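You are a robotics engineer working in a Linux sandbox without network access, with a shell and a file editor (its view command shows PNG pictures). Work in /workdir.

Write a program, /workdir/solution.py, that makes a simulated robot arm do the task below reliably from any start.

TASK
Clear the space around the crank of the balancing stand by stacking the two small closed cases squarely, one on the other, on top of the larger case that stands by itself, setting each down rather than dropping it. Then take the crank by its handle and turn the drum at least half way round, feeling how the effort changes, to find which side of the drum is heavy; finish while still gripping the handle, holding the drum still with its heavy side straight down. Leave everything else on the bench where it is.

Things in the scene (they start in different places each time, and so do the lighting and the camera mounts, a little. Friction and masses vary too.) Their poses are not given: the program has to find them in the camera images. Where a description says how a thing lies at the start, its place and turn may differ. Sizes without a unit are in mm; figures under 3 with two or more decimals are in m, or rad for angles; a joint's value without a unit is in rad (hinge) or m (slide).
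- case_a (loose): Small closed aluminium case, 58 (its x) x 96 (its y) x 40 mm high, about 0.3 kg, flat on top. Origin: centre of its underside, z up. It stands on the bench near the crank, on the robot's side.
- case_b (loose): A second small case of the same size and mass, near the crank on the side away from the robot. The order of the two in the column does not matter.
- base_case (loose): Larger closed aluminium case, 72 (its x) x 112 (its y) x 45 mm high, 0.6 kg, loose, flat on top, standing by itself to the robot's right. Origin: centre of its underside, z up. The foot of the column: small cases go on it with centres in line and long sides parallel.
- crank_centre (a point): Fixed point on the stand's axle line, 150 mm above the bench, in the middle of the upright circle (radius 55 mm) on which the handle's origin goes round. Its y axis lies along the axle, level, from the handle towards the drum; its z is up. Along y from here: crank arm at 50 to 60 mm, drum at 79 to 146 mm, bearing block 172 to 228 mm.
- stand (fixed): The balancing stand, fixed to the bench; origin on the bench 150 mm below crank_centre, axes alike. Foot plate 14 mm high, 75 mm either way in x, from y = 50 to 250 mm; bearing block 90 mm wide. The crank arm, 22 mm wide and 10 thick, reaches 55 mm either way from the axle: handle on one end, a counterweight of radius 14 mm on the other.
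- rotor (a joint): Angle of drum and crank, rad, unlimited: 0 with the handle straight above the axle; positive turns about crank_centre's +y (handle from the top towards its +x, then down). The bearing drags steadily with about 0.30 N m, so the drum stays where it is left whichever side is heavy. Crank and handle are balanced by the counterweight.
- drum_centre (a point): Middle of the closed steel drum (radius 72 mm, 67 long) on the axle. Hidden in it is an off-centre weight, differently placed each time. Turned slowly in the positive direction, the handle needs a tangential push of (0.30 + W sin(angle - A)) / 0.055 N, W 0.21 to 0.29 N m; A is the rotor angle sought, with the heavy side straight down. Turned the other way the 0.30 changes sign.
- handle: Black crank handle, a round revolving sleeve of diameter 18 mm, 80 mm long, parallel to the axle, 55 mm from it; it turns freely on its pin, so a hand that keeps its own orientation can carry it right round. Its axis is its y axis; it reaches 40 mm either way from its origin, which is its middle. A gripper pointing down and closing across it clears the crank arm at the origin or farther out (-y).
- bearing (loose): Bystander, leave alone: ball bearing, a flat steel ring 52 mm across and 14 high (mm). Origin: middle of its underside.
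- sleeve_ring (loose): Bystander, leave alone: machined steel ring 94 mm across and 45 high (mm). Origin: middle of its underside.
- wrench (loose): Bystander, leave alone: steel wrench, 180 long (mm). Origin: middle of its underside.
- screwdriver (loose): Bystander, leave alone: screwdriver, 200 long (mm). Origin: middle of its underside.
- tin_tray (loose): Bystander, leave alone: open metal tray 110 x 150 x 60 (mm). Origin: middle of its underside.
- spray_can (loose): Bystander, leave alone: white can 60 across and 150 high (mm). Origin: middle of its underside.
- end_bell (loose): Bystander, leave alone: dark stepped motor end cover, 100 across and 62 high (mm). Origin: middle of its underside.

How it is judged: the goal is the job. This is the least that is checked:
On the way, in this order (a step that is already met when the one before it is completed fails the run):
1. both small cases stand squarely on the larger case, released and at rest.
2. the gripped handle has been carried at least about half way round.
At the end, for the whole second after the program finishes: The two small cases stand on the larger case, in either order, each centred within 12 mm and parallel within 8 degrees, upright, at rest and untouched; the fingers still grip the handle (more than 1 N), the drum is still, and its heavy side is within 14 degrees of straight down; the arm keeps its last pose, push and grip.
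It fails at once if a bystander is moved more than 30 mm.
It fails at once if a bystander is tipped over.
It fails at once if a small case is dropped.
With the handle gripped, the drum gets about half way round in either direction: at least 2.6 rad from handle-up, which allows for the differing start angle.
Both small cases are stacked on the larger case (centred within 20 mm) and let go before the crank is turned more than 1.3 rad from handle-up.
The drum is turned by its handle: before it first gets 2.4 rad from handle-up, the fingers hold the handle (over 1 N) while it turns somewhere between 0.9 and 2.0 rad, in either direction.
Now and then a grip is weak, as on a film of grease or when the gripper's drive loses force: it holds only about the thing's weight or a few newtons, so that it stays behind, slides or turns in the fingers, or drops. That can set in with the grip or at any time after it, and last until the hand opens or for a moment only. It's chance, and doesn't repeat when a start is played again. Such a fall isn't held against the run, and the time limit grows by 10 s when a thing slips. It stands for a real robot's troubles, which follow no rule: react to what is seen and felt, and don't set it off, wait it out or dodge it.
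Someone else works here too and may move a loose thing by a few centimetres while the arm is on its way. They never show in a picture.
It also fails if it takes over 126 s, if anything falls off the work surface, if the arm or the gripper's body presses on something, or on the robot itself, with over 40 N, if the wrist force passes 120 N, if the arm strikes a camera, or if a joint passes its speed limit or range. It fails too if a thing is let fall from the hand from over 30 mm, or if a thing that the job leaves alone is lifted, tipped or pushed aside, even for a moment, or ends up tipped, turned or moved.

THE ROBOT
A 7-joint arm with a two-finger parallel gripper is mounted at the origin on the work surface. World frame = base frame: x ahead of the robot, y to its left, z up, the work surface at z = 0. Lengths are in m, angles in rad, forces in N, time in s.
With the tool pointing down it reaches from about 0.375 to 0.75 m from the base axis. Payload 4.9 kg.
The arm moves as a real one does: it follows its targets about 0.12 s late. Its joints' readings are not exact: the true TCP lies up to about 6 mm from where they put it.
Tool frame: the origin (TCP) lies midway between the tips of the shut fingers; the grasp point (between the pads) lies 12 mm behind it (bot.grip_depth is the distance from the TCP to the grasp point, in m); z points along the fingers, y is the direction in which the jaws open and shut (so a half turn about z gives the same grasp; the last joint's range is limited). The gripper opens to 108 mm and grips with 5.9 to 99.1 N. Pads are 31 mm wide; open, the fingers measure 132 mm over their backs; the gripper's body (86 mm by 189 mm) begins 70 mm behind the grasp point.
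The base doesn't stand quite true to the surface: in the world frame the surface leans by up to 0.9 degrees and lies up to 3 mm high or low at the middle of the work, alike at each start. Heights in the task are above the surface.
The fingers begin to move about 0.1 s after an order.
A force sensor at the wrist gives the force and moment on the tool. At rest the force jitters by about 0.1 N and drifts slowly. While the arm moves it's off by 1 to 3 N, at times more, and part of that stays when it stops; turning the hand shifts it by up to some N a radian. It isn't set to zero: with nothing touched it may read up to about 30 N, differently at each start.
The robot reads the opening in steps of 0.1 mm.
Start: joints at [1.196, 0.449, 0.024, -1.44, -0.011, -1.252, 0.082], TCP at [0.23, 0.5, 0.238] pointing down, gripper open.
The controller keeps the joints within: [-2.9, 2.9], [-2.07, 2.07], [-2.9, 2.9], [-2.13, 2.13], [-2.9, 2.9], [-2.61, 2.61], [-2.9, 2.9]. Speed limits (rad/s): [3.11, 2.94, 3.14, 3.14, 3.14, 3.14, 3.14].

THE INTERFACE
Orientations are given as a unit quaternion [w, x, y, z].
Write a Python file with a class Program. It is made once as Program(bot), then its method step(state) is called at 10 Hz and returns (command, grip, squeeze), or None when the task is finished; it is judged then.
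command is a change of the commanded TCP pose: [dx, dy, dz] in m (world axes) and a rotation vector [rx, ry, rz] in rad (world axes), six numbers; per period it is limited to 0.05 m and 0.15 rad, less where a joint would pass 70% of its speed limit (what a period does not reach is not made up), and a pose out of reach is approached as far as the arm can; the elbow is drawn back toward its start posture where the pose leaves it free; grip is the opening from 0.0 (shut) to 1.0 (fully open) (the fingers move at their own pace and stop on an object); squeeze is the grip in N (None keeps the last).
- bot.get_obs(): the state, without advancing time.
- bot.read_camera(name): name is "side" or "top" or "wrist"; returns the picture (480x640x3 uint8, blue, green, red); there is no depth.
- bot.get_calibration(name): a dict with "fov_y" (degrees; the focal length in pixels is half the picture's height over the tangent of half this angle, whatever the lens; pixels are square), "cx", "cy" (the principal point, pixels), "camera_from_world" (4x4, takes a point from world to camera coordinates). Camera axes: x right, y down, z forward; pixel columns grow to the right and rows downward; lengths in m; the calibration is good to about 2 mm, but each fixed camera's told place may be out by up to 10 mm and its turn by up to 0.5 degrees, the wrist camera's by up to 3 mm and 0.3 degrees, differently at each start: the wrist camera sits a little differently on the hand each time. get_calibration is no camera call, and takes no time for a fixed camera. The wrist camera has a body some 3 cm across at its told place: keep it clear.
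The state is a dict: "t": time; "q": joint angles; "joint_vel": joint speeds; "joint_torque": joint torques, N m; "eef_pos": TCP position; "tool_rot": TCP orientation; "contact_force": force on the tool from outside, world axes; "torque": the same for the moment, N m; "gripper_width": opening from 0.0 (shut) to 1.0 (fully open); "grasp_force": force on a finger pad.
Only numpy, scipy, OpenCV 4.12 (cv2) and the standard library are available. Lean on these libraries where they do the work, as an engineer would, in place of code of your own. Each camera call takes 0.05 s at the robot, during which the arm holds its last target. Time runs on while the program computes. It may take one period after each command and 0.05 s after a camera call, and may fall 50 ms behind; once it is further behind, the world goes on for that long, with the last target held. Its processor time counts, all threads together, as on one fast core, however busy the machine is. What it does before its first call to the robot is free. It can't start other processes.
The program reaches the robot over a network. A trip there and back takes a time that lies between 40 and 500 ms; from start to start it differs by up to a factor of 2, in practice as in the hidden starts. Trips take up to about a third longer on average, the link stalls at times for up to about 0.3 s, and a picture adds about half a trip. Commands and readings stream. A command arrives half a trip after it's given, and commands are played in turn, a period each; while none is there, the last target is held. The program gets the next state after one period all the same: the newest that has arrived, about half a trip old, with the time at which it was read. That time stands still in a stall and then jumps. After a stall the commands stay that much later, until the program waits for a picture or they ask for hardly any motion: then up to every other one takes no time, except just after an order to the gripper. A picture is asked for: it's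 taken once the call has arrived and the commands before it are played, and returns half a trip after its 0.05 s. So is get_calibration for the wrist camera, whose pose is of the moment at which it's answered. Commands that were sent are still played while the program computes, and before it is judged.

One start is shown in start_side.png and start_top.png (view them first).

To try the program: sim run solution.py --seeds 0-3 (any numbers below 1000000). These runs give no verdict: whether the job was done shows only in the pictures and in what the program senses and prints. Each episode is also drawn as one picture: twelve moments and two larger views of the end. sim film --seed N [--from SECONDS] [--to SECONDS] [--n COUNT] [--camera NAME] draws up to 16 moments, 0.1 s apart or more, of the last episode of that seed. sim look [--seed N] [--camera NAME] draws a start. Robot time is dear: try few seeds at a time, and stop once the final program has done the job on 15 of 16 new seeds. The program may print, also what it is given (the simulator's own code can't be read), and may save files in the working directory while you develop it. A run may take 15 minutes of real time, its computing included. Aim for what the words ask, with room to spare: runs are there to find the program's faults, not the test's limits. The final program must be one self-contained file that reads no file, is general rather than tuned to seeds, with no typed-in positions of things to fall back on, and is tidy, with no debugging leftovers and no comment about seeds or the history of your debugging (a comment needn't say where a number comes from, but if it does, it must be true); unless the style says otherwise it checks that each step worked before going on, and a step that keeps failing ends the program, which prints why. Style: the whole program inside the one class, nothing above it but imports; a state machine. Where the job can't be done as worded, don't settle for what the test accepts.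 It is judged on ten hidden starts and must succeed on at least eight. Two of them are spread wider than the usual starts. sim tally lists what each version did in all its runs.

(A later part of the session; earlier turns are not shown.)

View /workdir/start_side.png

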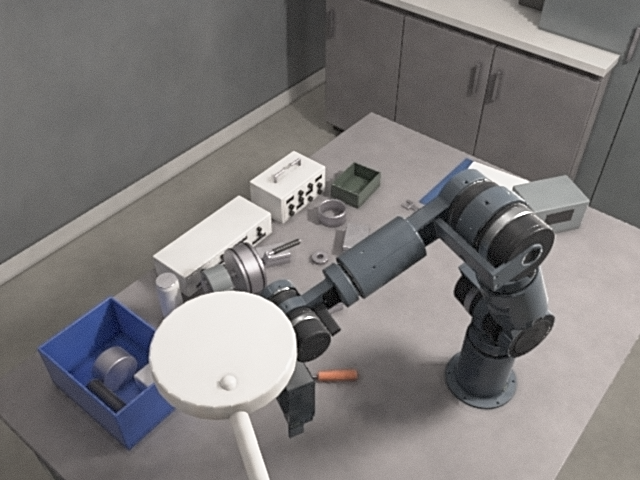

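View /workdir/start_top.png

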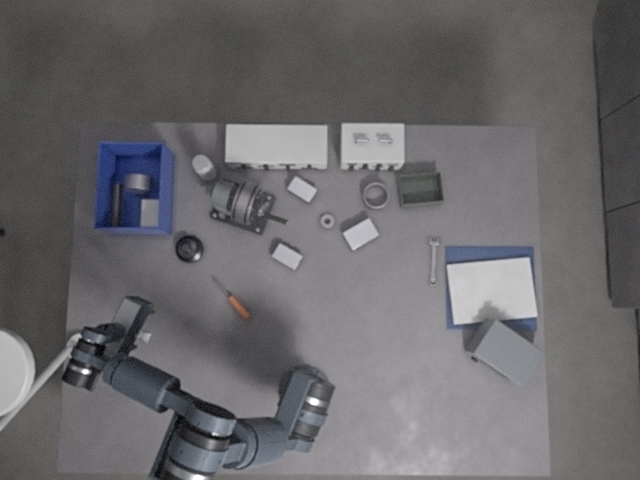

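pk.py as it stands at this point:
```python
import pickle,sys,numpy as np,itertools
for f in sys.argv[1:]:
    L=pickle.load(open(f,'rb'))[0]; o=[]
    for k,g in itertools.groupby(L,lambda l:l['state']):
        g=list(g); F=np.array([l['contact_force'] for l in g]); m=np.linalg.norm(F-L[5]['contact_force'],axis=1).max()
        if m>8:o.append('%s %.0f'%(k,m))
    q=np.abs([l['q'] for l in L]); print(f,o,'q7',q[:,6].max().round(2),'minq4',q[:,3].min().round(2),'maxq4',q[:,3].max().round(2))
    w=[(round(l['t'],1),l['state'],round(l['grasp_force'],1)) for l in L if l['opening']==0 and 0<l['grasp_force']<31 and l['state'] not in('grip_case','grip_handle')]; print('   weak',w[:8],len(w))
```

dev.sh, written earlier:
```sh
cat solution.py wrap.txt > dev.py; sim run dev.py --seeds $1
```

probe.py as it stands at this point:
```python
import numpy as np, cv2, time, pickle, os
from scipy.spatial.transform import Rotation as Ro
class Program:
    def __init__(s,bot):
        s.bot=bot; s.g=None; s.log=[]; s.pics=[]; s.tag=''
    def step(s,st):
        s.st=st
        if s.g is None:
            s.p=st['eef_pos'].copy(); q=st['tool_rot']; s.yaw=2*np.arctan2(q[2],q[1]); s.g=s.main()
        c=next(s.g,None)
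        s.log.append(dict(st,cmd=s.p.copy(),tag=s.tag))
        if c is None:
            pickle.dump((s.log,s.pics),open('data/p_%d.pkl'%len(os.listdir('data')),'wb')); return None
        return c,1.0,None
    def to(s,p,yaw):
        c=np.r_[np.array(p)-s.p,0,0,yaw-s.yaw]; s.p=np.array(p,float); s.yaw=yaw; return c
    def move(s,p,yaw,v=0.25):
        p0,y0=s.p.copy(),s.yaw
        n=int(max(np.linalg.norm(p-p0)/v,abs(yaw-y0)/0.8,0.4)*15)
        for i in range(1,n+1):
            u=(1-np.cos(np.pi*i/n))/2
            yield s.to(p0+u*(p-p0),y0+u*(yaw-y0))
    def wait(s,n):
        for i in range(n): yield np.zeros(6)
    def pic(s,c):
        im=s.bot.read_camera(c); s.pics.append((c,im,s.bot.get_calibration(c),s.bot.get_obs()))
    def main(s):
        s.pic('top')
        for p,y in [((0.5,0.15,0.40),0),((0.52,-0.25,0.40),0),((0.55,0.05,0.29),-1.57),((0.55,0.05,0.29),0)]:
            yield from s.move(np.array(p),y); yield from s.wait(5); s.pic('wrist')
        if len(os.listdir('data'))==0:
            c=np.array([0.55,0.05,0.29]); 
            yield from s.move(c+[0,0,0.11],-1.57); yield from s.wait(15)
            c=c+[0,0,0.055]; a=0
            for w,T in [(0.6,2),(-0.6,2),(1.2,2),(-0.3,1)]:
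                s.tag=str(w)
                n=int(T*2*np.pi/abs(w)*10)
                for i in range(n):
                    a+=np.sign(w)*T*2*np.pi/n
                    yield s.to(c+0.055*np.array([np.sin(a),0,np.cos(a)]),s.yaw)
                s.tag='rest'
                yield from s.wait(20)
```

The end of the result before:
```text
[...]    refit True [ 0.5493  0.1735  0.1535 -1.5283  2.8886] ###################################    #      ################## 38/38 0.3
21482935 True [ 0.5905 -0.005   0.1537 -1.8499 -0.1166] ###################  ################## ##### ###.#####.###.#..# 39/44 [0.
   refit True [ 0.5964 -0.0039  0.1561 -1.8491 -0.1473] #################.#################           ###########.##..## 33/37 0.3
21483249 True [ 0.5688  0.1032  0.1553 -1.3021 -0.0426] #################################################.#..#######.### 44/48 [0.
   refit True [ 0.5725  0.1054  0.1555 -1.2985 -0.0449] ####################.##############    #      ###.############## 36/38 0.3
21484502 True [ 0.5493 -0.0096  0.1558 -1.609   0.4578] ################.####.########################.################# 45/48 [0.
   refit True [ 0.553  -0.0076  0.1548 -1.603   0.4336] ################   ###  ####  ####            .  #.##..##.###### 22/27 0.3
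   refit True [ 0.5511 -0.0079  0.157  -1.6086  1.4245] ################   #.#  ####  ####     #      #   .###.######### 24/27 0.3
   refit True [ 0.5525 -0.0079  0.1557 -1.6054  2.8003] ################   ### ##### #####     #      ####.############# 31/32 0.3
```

```bash
cd /workdir; sim run solution.py --seeds 101,200-202 | grep -v "found stand" | cut -c1-200
```

```text
seed 101: ran (74.93 s, 2.07 s of it while the program computed)
  peaks (forces smoothed over 0.04 s; joint_speed as a share of its limit): {'wrist_N': 21.47, 'joint_speed': 0.45}
  printed:
      25.8 s  touched down +2.9 mm from the height seen
      28.0 s  case stands 0.8 mm and 0.1 degrees from square
      45.8 s  touched down -0.0 mm from the height seen
      48.0 s  case stands 0.6 mm and 0.0 degrees from square
      52.4 s  handle seen at -0 degrees
      68.6 s  heavy side down at 72.4 degrees (weight 4.85 N, drag 5.68 N, scatter 0.27 N)
      71.7 s  by the effort on arriving, the heavy side is +0.9 degrees from straight down
      73.4 s  done
seed 200: ran (91.92 s, 2.31 s of it while the program computed)
  peaks (forces smoothed over 0.04 s; joint_speed as a share of its limit): {'wrist_N': 27.44, 'joint_speed': 0.36}
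  printed:
      19.8 s  the grip on the case does not hold; trying again
      38.5 s  touched down +1.4 mm from the height seen
      41.1 s  case stands 0.9 mm and 0.2 degrees from square
      60.7 s  touched down -0.0 mm from the height seen
      63.2 s  case stands 0.6 mm and 0.4 degrees from square
      67.8 s  handle seen at -5 degrees
      84.1 s  heavy side down at -122.3 degrees (weight 5.14 N, drag 5.61 N, scatter 0.27 N)
      88.6 s  by the effort on arriving, the heavy side is +0.8 degrees from straight down
      90.3 s  done
seed 201: ran (82.16 s, 2.11 s of it while the program computed)
  peaks (forces smoothed over 0.04 s; joint_speed as a share of its limit): {'wrist_N': 29.54, 'joint_speed': 0.4}
  printed:
      26.6 s  touched down +3.2 mm from the height seen
      29.1 s  case stands 0.7 mm and 0.2 degrees from square
      49.7 s  touched down +1.1 mm from the height seen
      52.3 s  case stands 1.7 mm and 0.4 degrees from square
      57.5 s  handle seen at 13 degrees
      74.3 s  heavy side down at -103.7 degrees (weight 4.60 N, drag 5.81 N, scatter 0.34 N)
      78.8 s  by the effort on arriving, the heavy side is -0.9 degrees from straight down
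      80.5 s  done
seed 202: ran (113.74 s, 2.81 s of it while the program computed)
  peaks (forces smoothed over 0.04 s; joint_speed as a share of its limit): {'wrist_N': 24.69, 'joint_speed': 0.45}
  printed:
      15.4 s  the grip on the case does not hold; trying again
      35.1 s  touched down +3.2 mm from the height seen
      37.6 s  case stands 0.4 mm and 0.5 degrees from square
      47.2 s  the grip on the case does not hold; trying again
      67.0 s  touched down +2.7 mm from the height seen
      69.6 s  case stands 0.5 mm and 0.4 degrees from square
      75.0 s  handle seen at 10 degrees
      85.3 s  turn stopped: grip 32 N, push 23 N
      85.3 s  the grip on the handle does not hold; trying again
      90.3 s  handle seen at 187 degrees
     107.3 s  heavy side down at 154.8 degrees (weight 4.28 N, drag 5.67 N, scatter 0.27 N)
     110.3 s  by the effort on arriving, the heavy side is +0.7 degrees from straight down
     112.0 s  done
seed 101 drawn, picture: /workdir/pics/film_29_101.png
seed 200 drawn, picture: /workdir/pics/film_29_200.png
seed 201 drawn, picture: /workdir/pics/film_29_201.png
seed 202 drawn, picture: /workdir/pics/film_29_202.png
4 run
```

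```bash
cd /workdir; sh dev.sh 202 | cut -c1-200; (cat solution.py; sed 's/CAP/21/' wrapc.txt) > dev.py; sim run dev.py --seeds 200 | cut -c1-150; sim film --seed 202 --from 50 --to 51 --n 1 >/dev/null
```

View /workdir/pics/film_29_202.png

```text
seed 202: ran (87.8 s, 2.13 s of it while the program computed)
  peaks (forces smoothed over 0.04 s; joint_speed as a share of its limit): {'wrist_N': 22.1, 'joint_speed': 0.49}
  printed:
       6.0 s  found stand [ 0.546  0.055  0.154 -1.696  0.181], larger case [ 0.598 -0.375  0.045  1.488], small cases [0.417 0.021 0.042 1.629] [0.663 0.012 0.042 1.595]
      25.9 s  touched down +3.0 mm from the height seen
      28.5 s  case stands 0.5 mm and 0.4 degrees from square
      51.2 s  touched down +2.1 mm from the height seen
      53.8 s  case stands 1.3 mm and 0.3 degrees from square
      61.5 s  handle seen at 10 degrees
      79.2 s  heavy side down at 153.3 degrees (weight 4.21 N, drag 5.72 N, scatter 0.30 N)
      84.5 s  by the effort on arriving, the heavy side is -1.6 degrees from straight down
      86.2 s  done
    saved data/r_21542622.pkl
seed 202 drawn, picture: /workdir/pics/film_30_202.png
1 run
seed 200: ran (23.12 s, 1.14 s of it while the program computed)
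  peaks (forces smoothed over 0.04 s; joint_speed as a share of its limit): {'wrist_N': 5.08, 'joint_speed': 0.36}
  printed:
       5.7 s  found stand [ 0.59  -0.026  0.155 -1.755 -0.043], larger case [ 0.489 -0.294  0.045  0.937], small cases [ 0.463 -0.048  0.041  1.335] [
    saved data/r_21544458.pkl
seed 200 drawn, picture: /workdir/pics/film_31_200.png
1 run
```

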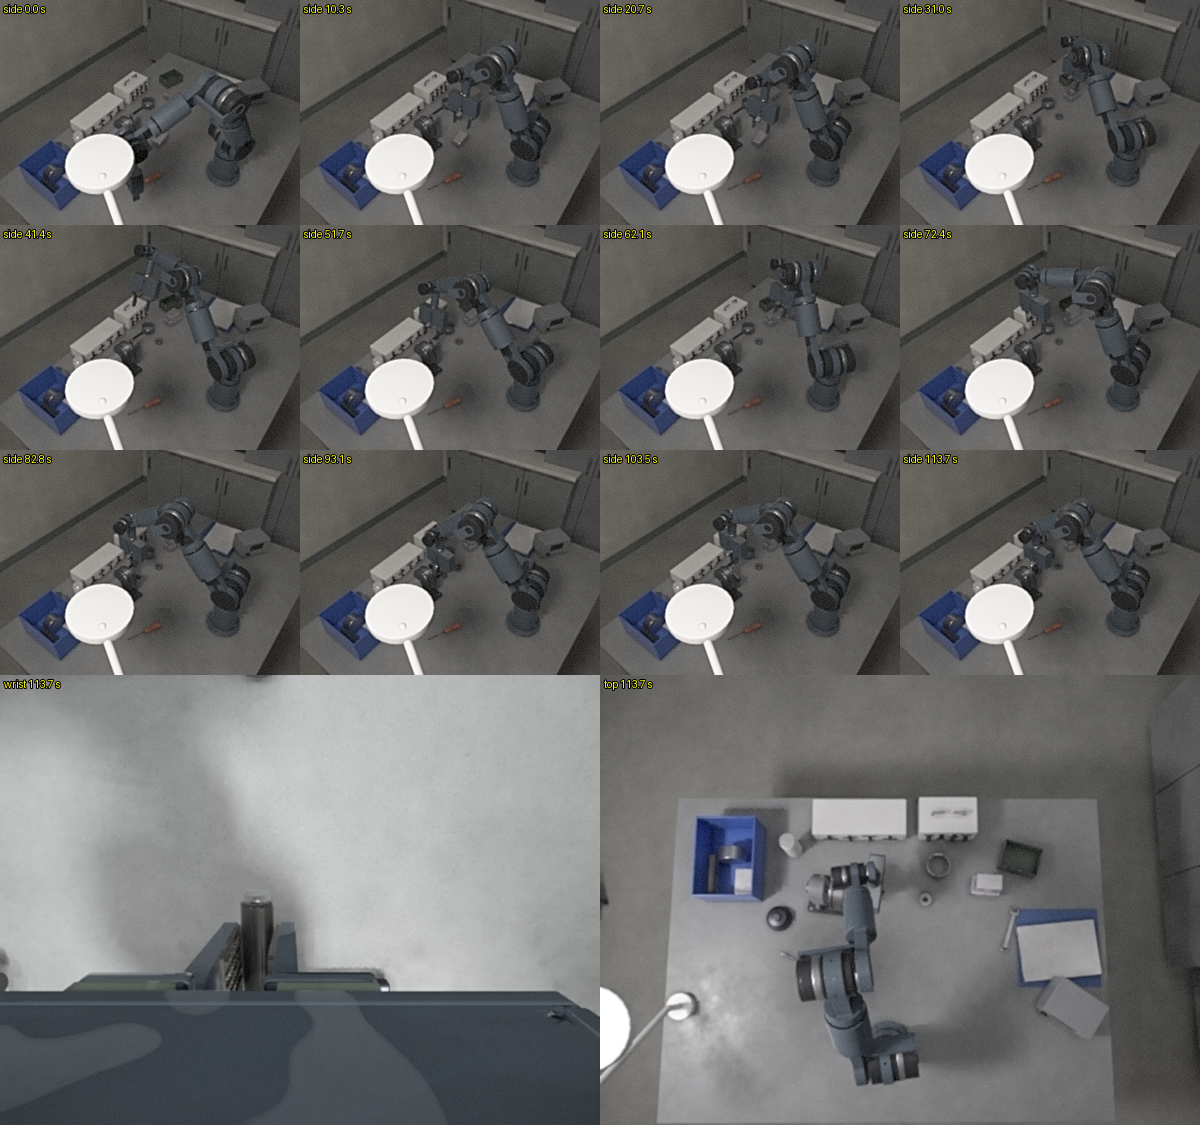

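```bash
cd /workdir; sim run solution.py --seeds 203-206 | grep -v "found stand\|touched" | cut -c1-200
```

```text
seed 203: ran (81.68 s, 2.15 s of it while the program computed)
  peaks (forces smoothed over 0.04 s; joint_speed as a share of its limit): {'wrist_N': 22.28, 'joint_speed': 0.52}; upsets: ['base_case was moved 23 mm at 19.2 s']
  printed:
      20.2 s  the column has been moved; trying again
      29.9 s  case stands 0.9 mm and 0.5 degrees from square
      52.2 s  case stands 1.6 mm and 0.1 degrees from square
      57.0 s  handle seen at -17 degrees
      73.5 s  heavy side down at 115.5 degrees (weight 4.50 N, drag 5.75 N, scatter 0.30 N)
      78.4 s  by the effort on arriving, the heavy side is +0.9 degrees from straight down
      80.1 s  done
seed 204: ran (78.4 s, 2.08 s of it while the program computed)
  peaks (forces smoothed over 0.04 s; joint_speed as a share of its limit): {'wrist_N': 26.39, 'joint_speed': 0.43}
  printed:
      27.6 s  case stands 0.3 mm and 0.3 degrees from square
      48.6 s  case stands 0.3 mm and 0.2 degrees from square
      53.1 s  handle seen at 5 degrees
      69.6 s  heavy side down at 157.9 degrees (weight 5.08 N, drag 5.75 N, scatter 0.29 N)
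      75.2 s  by the effort on arriving, the heavy side is -3.6 degrees from straight down
      76.9 s  done
seed 205: ran (81.64 s, 2.25 s of it while the program computed)
  peaks (forces smoothed over 0.04 s; joint_speed as a share of its limit): {'wrist_N': 18.61, 'joint_speed': 0.48}; upsets: ['base_case was moved 21 mm at 19.0 s']
  printed:
      20.4 s  the column has been moved; trying again
      29.2 s  case stands 2.5 mm and 0.3 degrees from square
      51.3 s  case stands 1.2 mm and 0.6 degrees from square
      56.1 s  handle seen at -4 degrees
      72.9 s  heavy side down at 140.5 degrees (weight 4.02 N, drag 5.71 N, scatter 0.31 N)
      78.2 s  by the effort on arriving, the heavy side is +0.1 degrees from straight down
      79.9 s  done
seed 206: ran (81.24 s, 2.23 s of it while the program computed)
  peaks (forces smoothed over 0.04 s; joint_speed as a share of its limit): {'wrist_N': 21.4, 'joint_speed': 0.44}; upsets: ['base_case was moved 22 mm at 18.6 s']
  printed:
      19.6 s  the column has been moved; trying again
      29.2 s  case stands 1.6 mm and 0.1 degrees from square
      50.9 s  case stands 0.9 mm and 0.6 degrees from square
      56.0 s  handle seen at -13 degrees
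      72.7 s  heavy side down at 128.3 degrees (weight 4.96 N, drag 5.76 N, scatter 0.28 N)
      77.9 s  by the effort on arriving, the heavy side is -0.2 degrees from straight down
      79.6 s  done
seed 203 drawn, picture: /workdir/pics/film_35_203.png
seed 204 drawn, picture: /workdir/pics/film_35_204.png
seed 205 drawn, picture: /workdir/pics/film_35_205.png
seed 206 drawn, picture: /workdir/pics/film_35_206.png
4 run
```

```bash
cd /workdir; sim run solution.py --seeds 207-211 | grep -v "touched" | cut -c1-200
```

```text
seed 207: ran (86.14 s, 2.19 s of it while the program computed)
  peaks (forces smoothed over 0.04 s; joint_speed as a share of its limit): {'wrist_N': 28.85, 'joint_speed': 0.42}; upsets: ['base_case was moved 16 mm at 18.4 s']
  printed:
       6.0 s  found stand [ 0.58   0.019  0.155 -1.336  0.188], larger case [ 0.409 -0.362  0.046  0.989], small cases [ 0.476 -0.055  0.042  1.711] [0.709 0.024 0.041 1.858]
      19.8 s  the column has been moved; trying again
      29.9 s  case stands 1.0 mm and 0.4 degrees from square
      54.8 s  case stands 2.4 mm and 0.5 degrees from square
      60.1 s  handle seen at 10 degrees
      77.5 s  heavy side down at -133.8 degrees (weight 4.31 N, drag 5.69 N, scatter 0.31 N)
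      82.8 s  by the effort on arriving, the heavy side is -2.9 degrees from straight down
      84.5 s  done
seed 208: ran (82.65 s, 2.12 s of it while the program computed)
  peaks (forces smoothed over 0.04 s; joint_speed as a share of its limit): {'wrist_N': 18.12, 'joint_speed': 0.41}
  printed:
       5.7 s  found stand [ 0.509  0.172  0.156 -1.031 -0.342], larger case [ 0.406 -0.341  0.045  1.914], small cases [0.424 0.08  0.041 2.349] [0.646 0.181 0.041 2.33 ]
      27.4 s  case stands 3.0 mm and 0.2 degrees from square
      50.4 s  case stands 1.6 mm and 0.2 degrees from square
      55.8 s  handle seen at -19 degrees
      73.2 s  heavy side down at 148.3 degrees (weight 4.09 N, drag 5.76 N, scatter 0.31 N)
      79.3 s  by the effort on arriving, the heavy side is -4.2 degrees from straight down
      81.0 s  done
seed 209: ran (79.33 s, 2.11 s of it while the program computed)
  peaks (forces smoothed over 0.04 s; joint_speed as a share of its limit): {'wrist_N': 39.2, 'joint_speed': 0.42}
  printed:
       5.9 s  found stand [ 0.55  -0.022  0.155 -1.95   0.164], larger case [ 0.49  -0.218  0.046  1.371], small cases [ 0.421 -0.009  0.042  1.306] [ 0.644 -0.117  0.041  1.425]
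      27.9 s  case stands 0.5 mm and 0.4 degrees from square
      49.4 s  case stands 1.1 mm and 0.4 degrees from square
      53.7 s  handle seen at 9 degrees
      70.2 s  heavy side down at -150.6 degrees (weight 4.86 N, drag 5.78 N, scatter 0.31 N)
      76.0 s  by the effort on arriving, the heavy side is +3.3 degrees from straight down
      77.7 s  done
seed 210: ran (76.7 s, 2.2 s of it while the program computed)
  peaks (forces smoothed over 0.04 s; joint_speed as a share of its limit): {'wrist_N': 32.85, 'joint_speed': 0.43}; upsets: ['base_case was moved 23 mm at 11.0 s']
  printed:
       6.3 s  found stand [ 0.576  0.053  0.156 -1.856  0.29 ], larger case [ 0.479 -0.149  0.046  1.056], small cases [0.443 0.047 0.041 1.274] [ 0.687 -0.022  0.041  1.507]
      18.9 s  the column has been moved; trying again
      27.9 s  case stands 0.9 mm and 0.4 degrees from square
      48.8 s  case stands 1.6 mm and 0.4 degrees from square
      53.0 s  handle seen at 16 degrees
      69.5 s  heavy side down at 118.8 degrees (weight 4.17 N, drag 5.73 N, scatter 0.31 N)
      73.5 s  by the effort on arriving, the heavy side is +0.7 degrees from straight down
      75.2 s  done
seed 211: ran (80.5 s, 2.14 s of it while the program computed)
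  peaks (forces smoothed over 0.04 s; joint_speed as a share of its limit): {'wrist_N': 26.26, 'joint_speed': 0.35}; upsets: ['base_case was moved 22 mm at 18.0 s']
  printed:
       5.8 s  found stand [ 0.59  -0.014  0.156 -1.708 -0.052], larger case [ 0.401 -0.27   0.045  1.328], small cases [ 0.466 -0.022  0.041  1.486] [ 0.706 -0.071  0.04   1.27 ]
      19.4 s  the column has been moved; trying again
      29.2 s  case stands 1.3 mm and 0.4 degrees from square
      50.7 s  case stands 0.9 mm and 0.3 degrees from square
      55.3 s  handle seen at -5 degrees
      71.7 s  heavy side down at 143.4 degrees (weight 5.23 N, drag 5.73 N, scatter 0.26 N)
      77.2 s  by the effort on arriving, the heavy side is -3.8 degrees from straight down
      78.9 s  done
seed 207 drawn, picture: /workdir/pics/film_40_207.png
seed 208 drawn, picture: /workdir/pics/film_40_208.png
seed 209 drawn, picture: /workdir/pics/film_40_209.png
seed 210 drawn, picture: /workdir/pics/film_40_210.png
seed 211 drawn, picture: /workdir/pics/film_40_211.png
5 run
```

```bash
cd /workdir; sim run solution.py --seeds 212-215 | grep -v "touched" | cut -c1-200; 
python3 - <<'E'
import subprocess,cv2,numpy as np
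out=[]
for s in range(200,216):
    if s in (200,202): continue
    r=subprocess.run(f'sim film --seed {s} --from 0 --to 200 --n 2 --camera top',shell=True,capture_output=True,text=True); p=r.stdout.split()[-1]
    im=cv2.imread(p); h,w=im.shape[:2]; w//=2
    a,b=[im[int(h*.24):int(h*.72),o+int(w*.24):o+int(w*.76)] for o in (0,w)]
    t=np.hstack([a,b]); cv2.putText(t,str(s),(4,16),0,0.6,(0,255,255),2); out.append(t)
while len(out)%3: out.append(out[0]*0)
cv2.imwrite('m.png',np.vstack([np.hstack(out[i:i+3]) for i in range(0,len(out),3)])); print(im.shape)
E
(cat solution.py; sed 's/CAP/50/' wrapc.txt) > dev.py; f=$(sim run dev.py --seeds 209 | tee /dev/stderr | grep -o 'data/r_.*pkl'); python3 pk.py $f
```

View /workdir/m.png

```text
seed 212: stopped at 76.49 s: the arm or the gripper's body pressed on something with over 40 N (gripper body/arm wrist3 on rotor_c2) (76.49 s, 2.39 s of it while the program computed)
  peaks (forces smoothed over 0.04 s; joint_speed as a share of its limit): {'wrist_N': 65.85, 'joint_speed': 0.42}
  printed:
       5.6 s  found stand [ 0.585  0.037  0.155 -1.556 -0.1  ], larger case [ 0.465 -0.385  0.046  1.304], small cases [ 0.461 -0.028  0.041  1.667] [0.707 0.004 0.041 1.847]
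      18.9 s  the column has been moved; trying again
      28.0 s  case stands 0.6 mm and 0.2 degrees from square
      31.5 s  the case lies 12 mm from where it was
      50.4 s  case stands 0.9 mm and 0.3 degrees from square
      55.5 s  handle seen at -7 degrees
      65.8 s  turn stopped: grip 32 N, push 24 N
      65.8 s  the grip on the handle does not hold; trying again
      70.5 s  handle seen at 156 degrees
      76.3 s  turn stopped: grip 32 N, push 33 N
      76.3 s  the grip on the handle does not hold; trying again
seed 213: ran (79.08 s, 1.98 s of it while the program computed)
  peaks (forces smoothed over 0.04 s; joint_speed as a share of its limit): {'wrist_N': 25.38, 'joint_speed': 0.43}
  printed:
       5.8 s  found stand [ 0.57   0.03   0.155 -1.622 -0.163], larger case [ 0.473 -0.202  0.045  2.058], small cases [0.445 0.004 0.041 1.321] [ 0.69  -0.044  0.041  1.674]
      28.0 s  case stands 0.8 mm and 0.3 degrees from square
      49.7 s  case stands 0.5 mm and 0.1 degrees from square
      54.1 s  handle seen at -10 degrees
      70.6 s  heavy side down at 130.4 degrees (weight 5.11 N, drag 5.76 N, scatter 0.31 N)
      75.8 s  by the effort on arriving, the heavy side is -2.5 degrees from straight down
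      77.5 s  done
seed 214: ran (93.65 s, 2.32 s of it while the program computed)
  peaks (forces smoothed over 0.04 s; joint_speed as a share of its limit): {'wrist_N': 16.52, 'joint_speed': 0.42}; upsets: ['base_case was moved 24 mm at 19.2 s']
  printed:
       7.5 s  found stand [ 0.522  0.077  0.153 -1.111 -0.009], larger case [ 0.565 -0.417  0.046  1.182], small cases [ 0.441 -0.037  0.042  1.922] [0.65  0.1   0.04  1.902]
      20.8 s  the column has been moved; trying again
      30.0 s  case stands 1.1 mm and 0.0 degrees from square
      39.6 s  the grip on the case does not hold; trying again
      60.9 s  case stands 1.5 mm and 0.3 degrees from square
      67.3 s  handle seen at -1 degrees
      84.2 s  heavy side down at 170.0 degrees (weight 4.53 N, drag 5.81 N, scatter 0.25 N)
      90.5 s  by the effort on arriving, the heavy side is -3.6 degrees from straight down
      92.2 s  done
seed 215: ran (75.87 s, 2.11 s of it while the program computed)
  peaks (forces smoothed over 0.04 s; joint_speed as a share of its limit): {'wrist_N': 20.11, 'joint_speed': 0.44}; upsets: ['base_case was moved 25 mm at 10.5 s']
  printed:
       6.5 s  found stand [ 0.578  0.029  0.154 -1.466 -0.298], larger case [ 0.45  -0.228  0.046  2.207], small cases [ 0.463 -0.049  0.042  1.721] [ 0.71  -0.012  0.041  1.546]
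      18.6 s  the column has been moved; trying again
      27.6 s  case stands 1.1 mm and 0.3 degrees from square
      48.8 s  case stands 0.4 mm and 0.6 degrees from square
      53.0 s  handle seen at -18 degrees
      69.4 s  heavy side down at -98.2 degrees (weight 4.79 N, drag 5.62 N, scatter 0.29 N)
      72.7 s  by the effort on arriving, the heavy side is -0.6 degrees from straight down
      74.4 s  done
seed 212 drawn, picture: /workdir/pics/film_44_212.png
seed 213 drawn, picture: /workdir/pics/film_44_213.png
seed 214 drawn, picture: /workdir/pics/film_44_214.png
seed 215 drawn, picture: /workdir/pics/film_44_215.png
4 run
(450, 1200, 3)
data/r_21576578.pkl ['set_down 41', 'set_down 27'] q7 1.55 minq4 0.83 maxq4 2.03
   weak [] 0
seed 209: ran (51.61 s, 1.71 s of it while the program computed)
  peaks (forces smoothed over 0.04 s; joint_speed as a share of its limit): {'wrist_N': 41.55, 'joint_speed': 0.42}
  printed:
       5.8 s  found stand [ 0.55  -0.022  0.155 -1.95   0.164], larger case [ 0.49  -0.218  0.046  1.371], small cases [ 0.421 -0.009  0.042  1.306] [ 0.644 -0.117  0.041  1.425]
      25.2 s  touched down +3.3 mm from the height seen
      27.9 s  case stands 0.5 mm and 0.5 degrees from square
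      46.8 s  touched down +1.1 mm from the height seen
      49.3 s  case stands 1.0 mm and 0.5 degrees from square
    saved data/r_21576578.pkl
seed 209 drawn, picture: /workdir/pics/film_45_209.png
1 run
```

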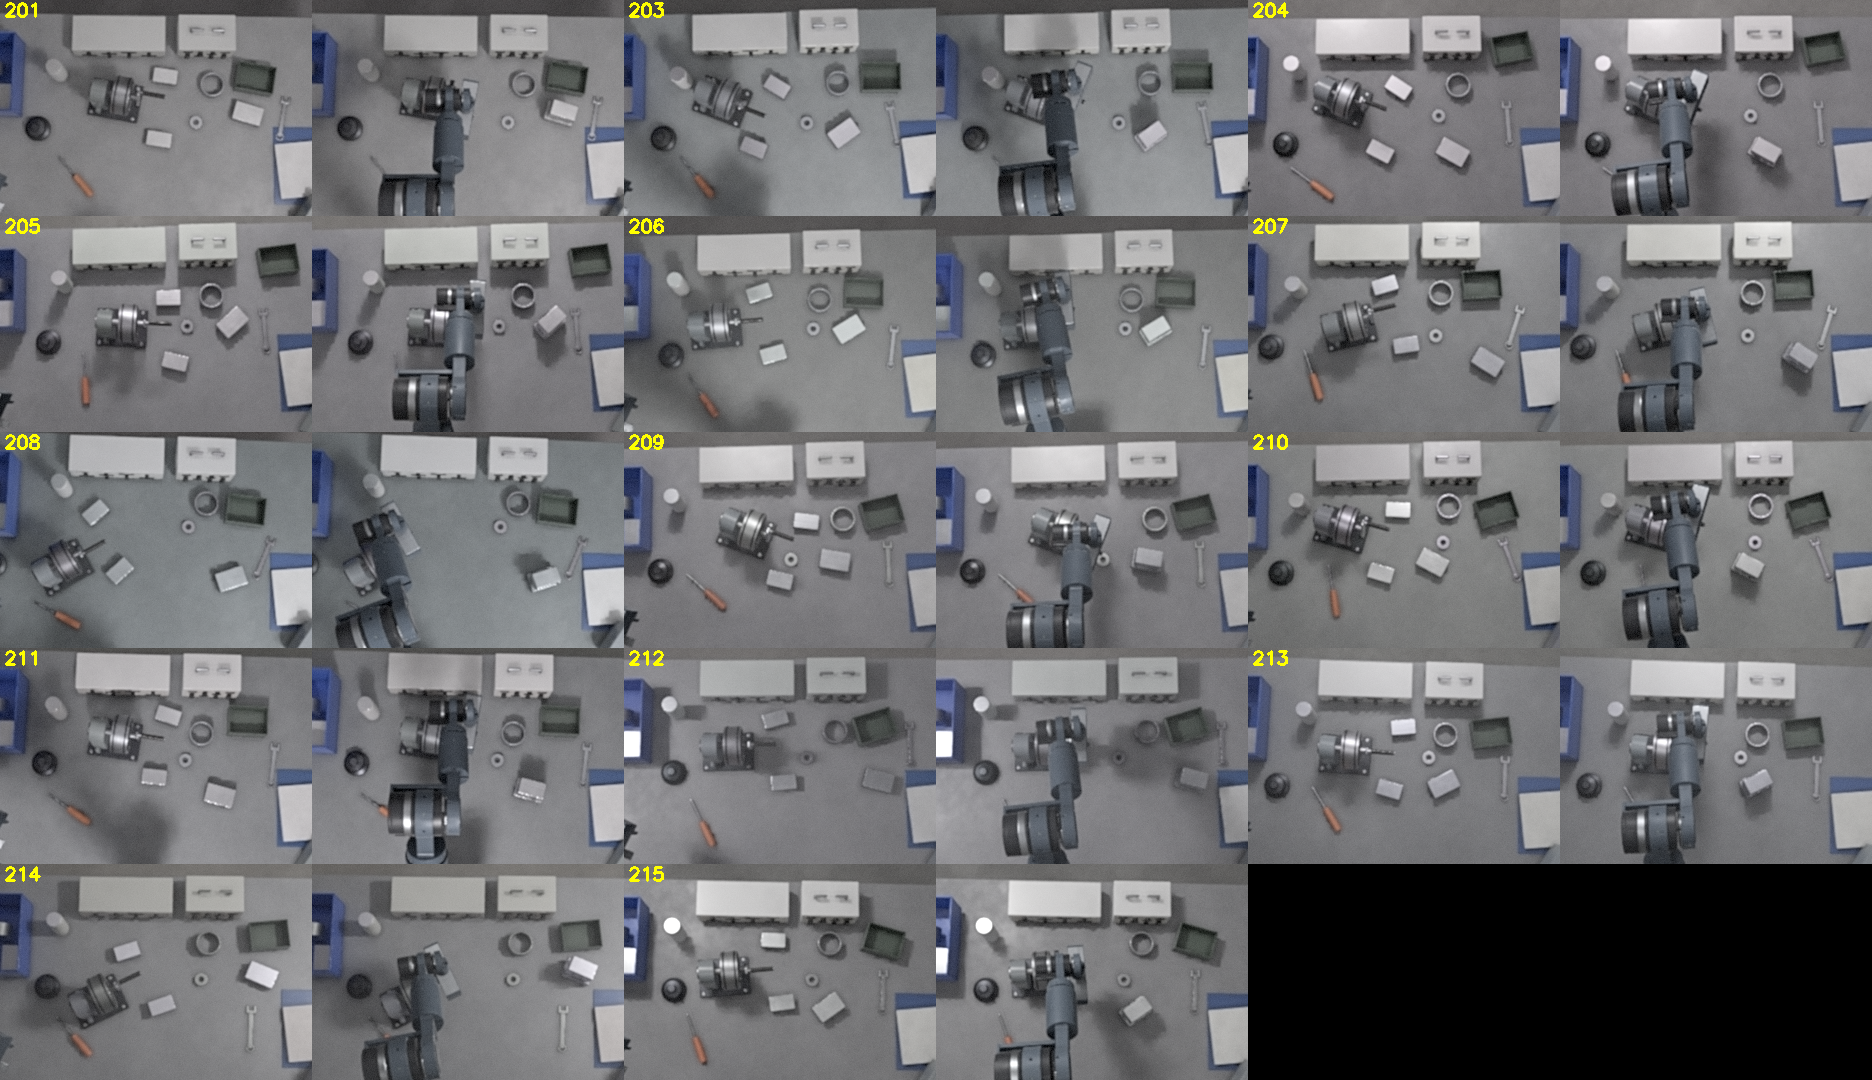

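```bash
cd /workdir; python3 - <<'E'
s=open('probe.py').read()
i=s.index('    def main(s):')
open('probe2.py','w').write(s[:i].replace("'data/p_%d.pkl'%len(os.listdir('data'))","'data/body.pkl'")+'''    def main(s):
        for p,y in [((0.42,0.05,0.33),0.68),((0.42,0.05,0.33),-1.2)]:
            yield from s.move(np.array(p),y); yield from s.wait(5); s.pic('side'); s.pic('top')
''')
E
sim run probe2.py --seeds 212; python3 - <<'E'
import pickle,numpy as np,cv2
from scipy.spatial.transform import Rotation as R
out=[]
for c,im,cal,st in pickle.load(open('/workdir/data/body.pkl','rb'))[1]:
    f=240/np.tan(np.radians(cal['fov_y'])/2); T=cal['camera_from_world']; r=R.from_quat(st['tool_rot'],scalar_first=True)
    def pr(p):
        C=(r.apply(p)+st['eef_pos'])@T[:3,:3].T+T[:3,3]; return C[:,:2]/C[:,2:]*f+[cal['cx'],cal['cy']]
    o=(pr(np.array([[0,0,-.12]]))[0]-70).astype(int); k=6
    z=cv2.resize(im[o[1]:o[1]+140,o[0]:o[0]+140],None,fx=k,fy=k,interpolation=cv2.INTER_CUBIC); z=cv2.convertScaleAbs(z,alpha=1.7)
    q=lambda p:((pr(np.array(p))-o+0.5)*k).astype(np.int32)
    for h in (-.082,-.2): cv2.polylines(z,[q([[.043,.095,h],[.043,-.095,h],[-.043,-.095,h],[-.043,.095,h]])],True,(0,0,255))
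    for y in(-.06,.06): cv2.polylines(z,[q([[0,y,0],[0,y,-.08]])],False,(0,255,0))
    cv2.circle(z,tuple(q([[.071,.021,-.189]])[0]),5,(255,0,0),2); out.append(z)
cv2.imwrite('/workdir/m.png',np.vstack([np.hstack(out[:2]),np.hstack(out[2:])]))
E
```

View /workdir/m.png

```text
seed 212: ran (10.36 s)
  peaks (forces smoothed over 0.04 s; joint_speed as a share of its limit): {'wrist_N': 0.48, 'joint_speed': 0.26}
seed 212 drawn, picture: /workdir/pics/film_46_212.png
1 run
```

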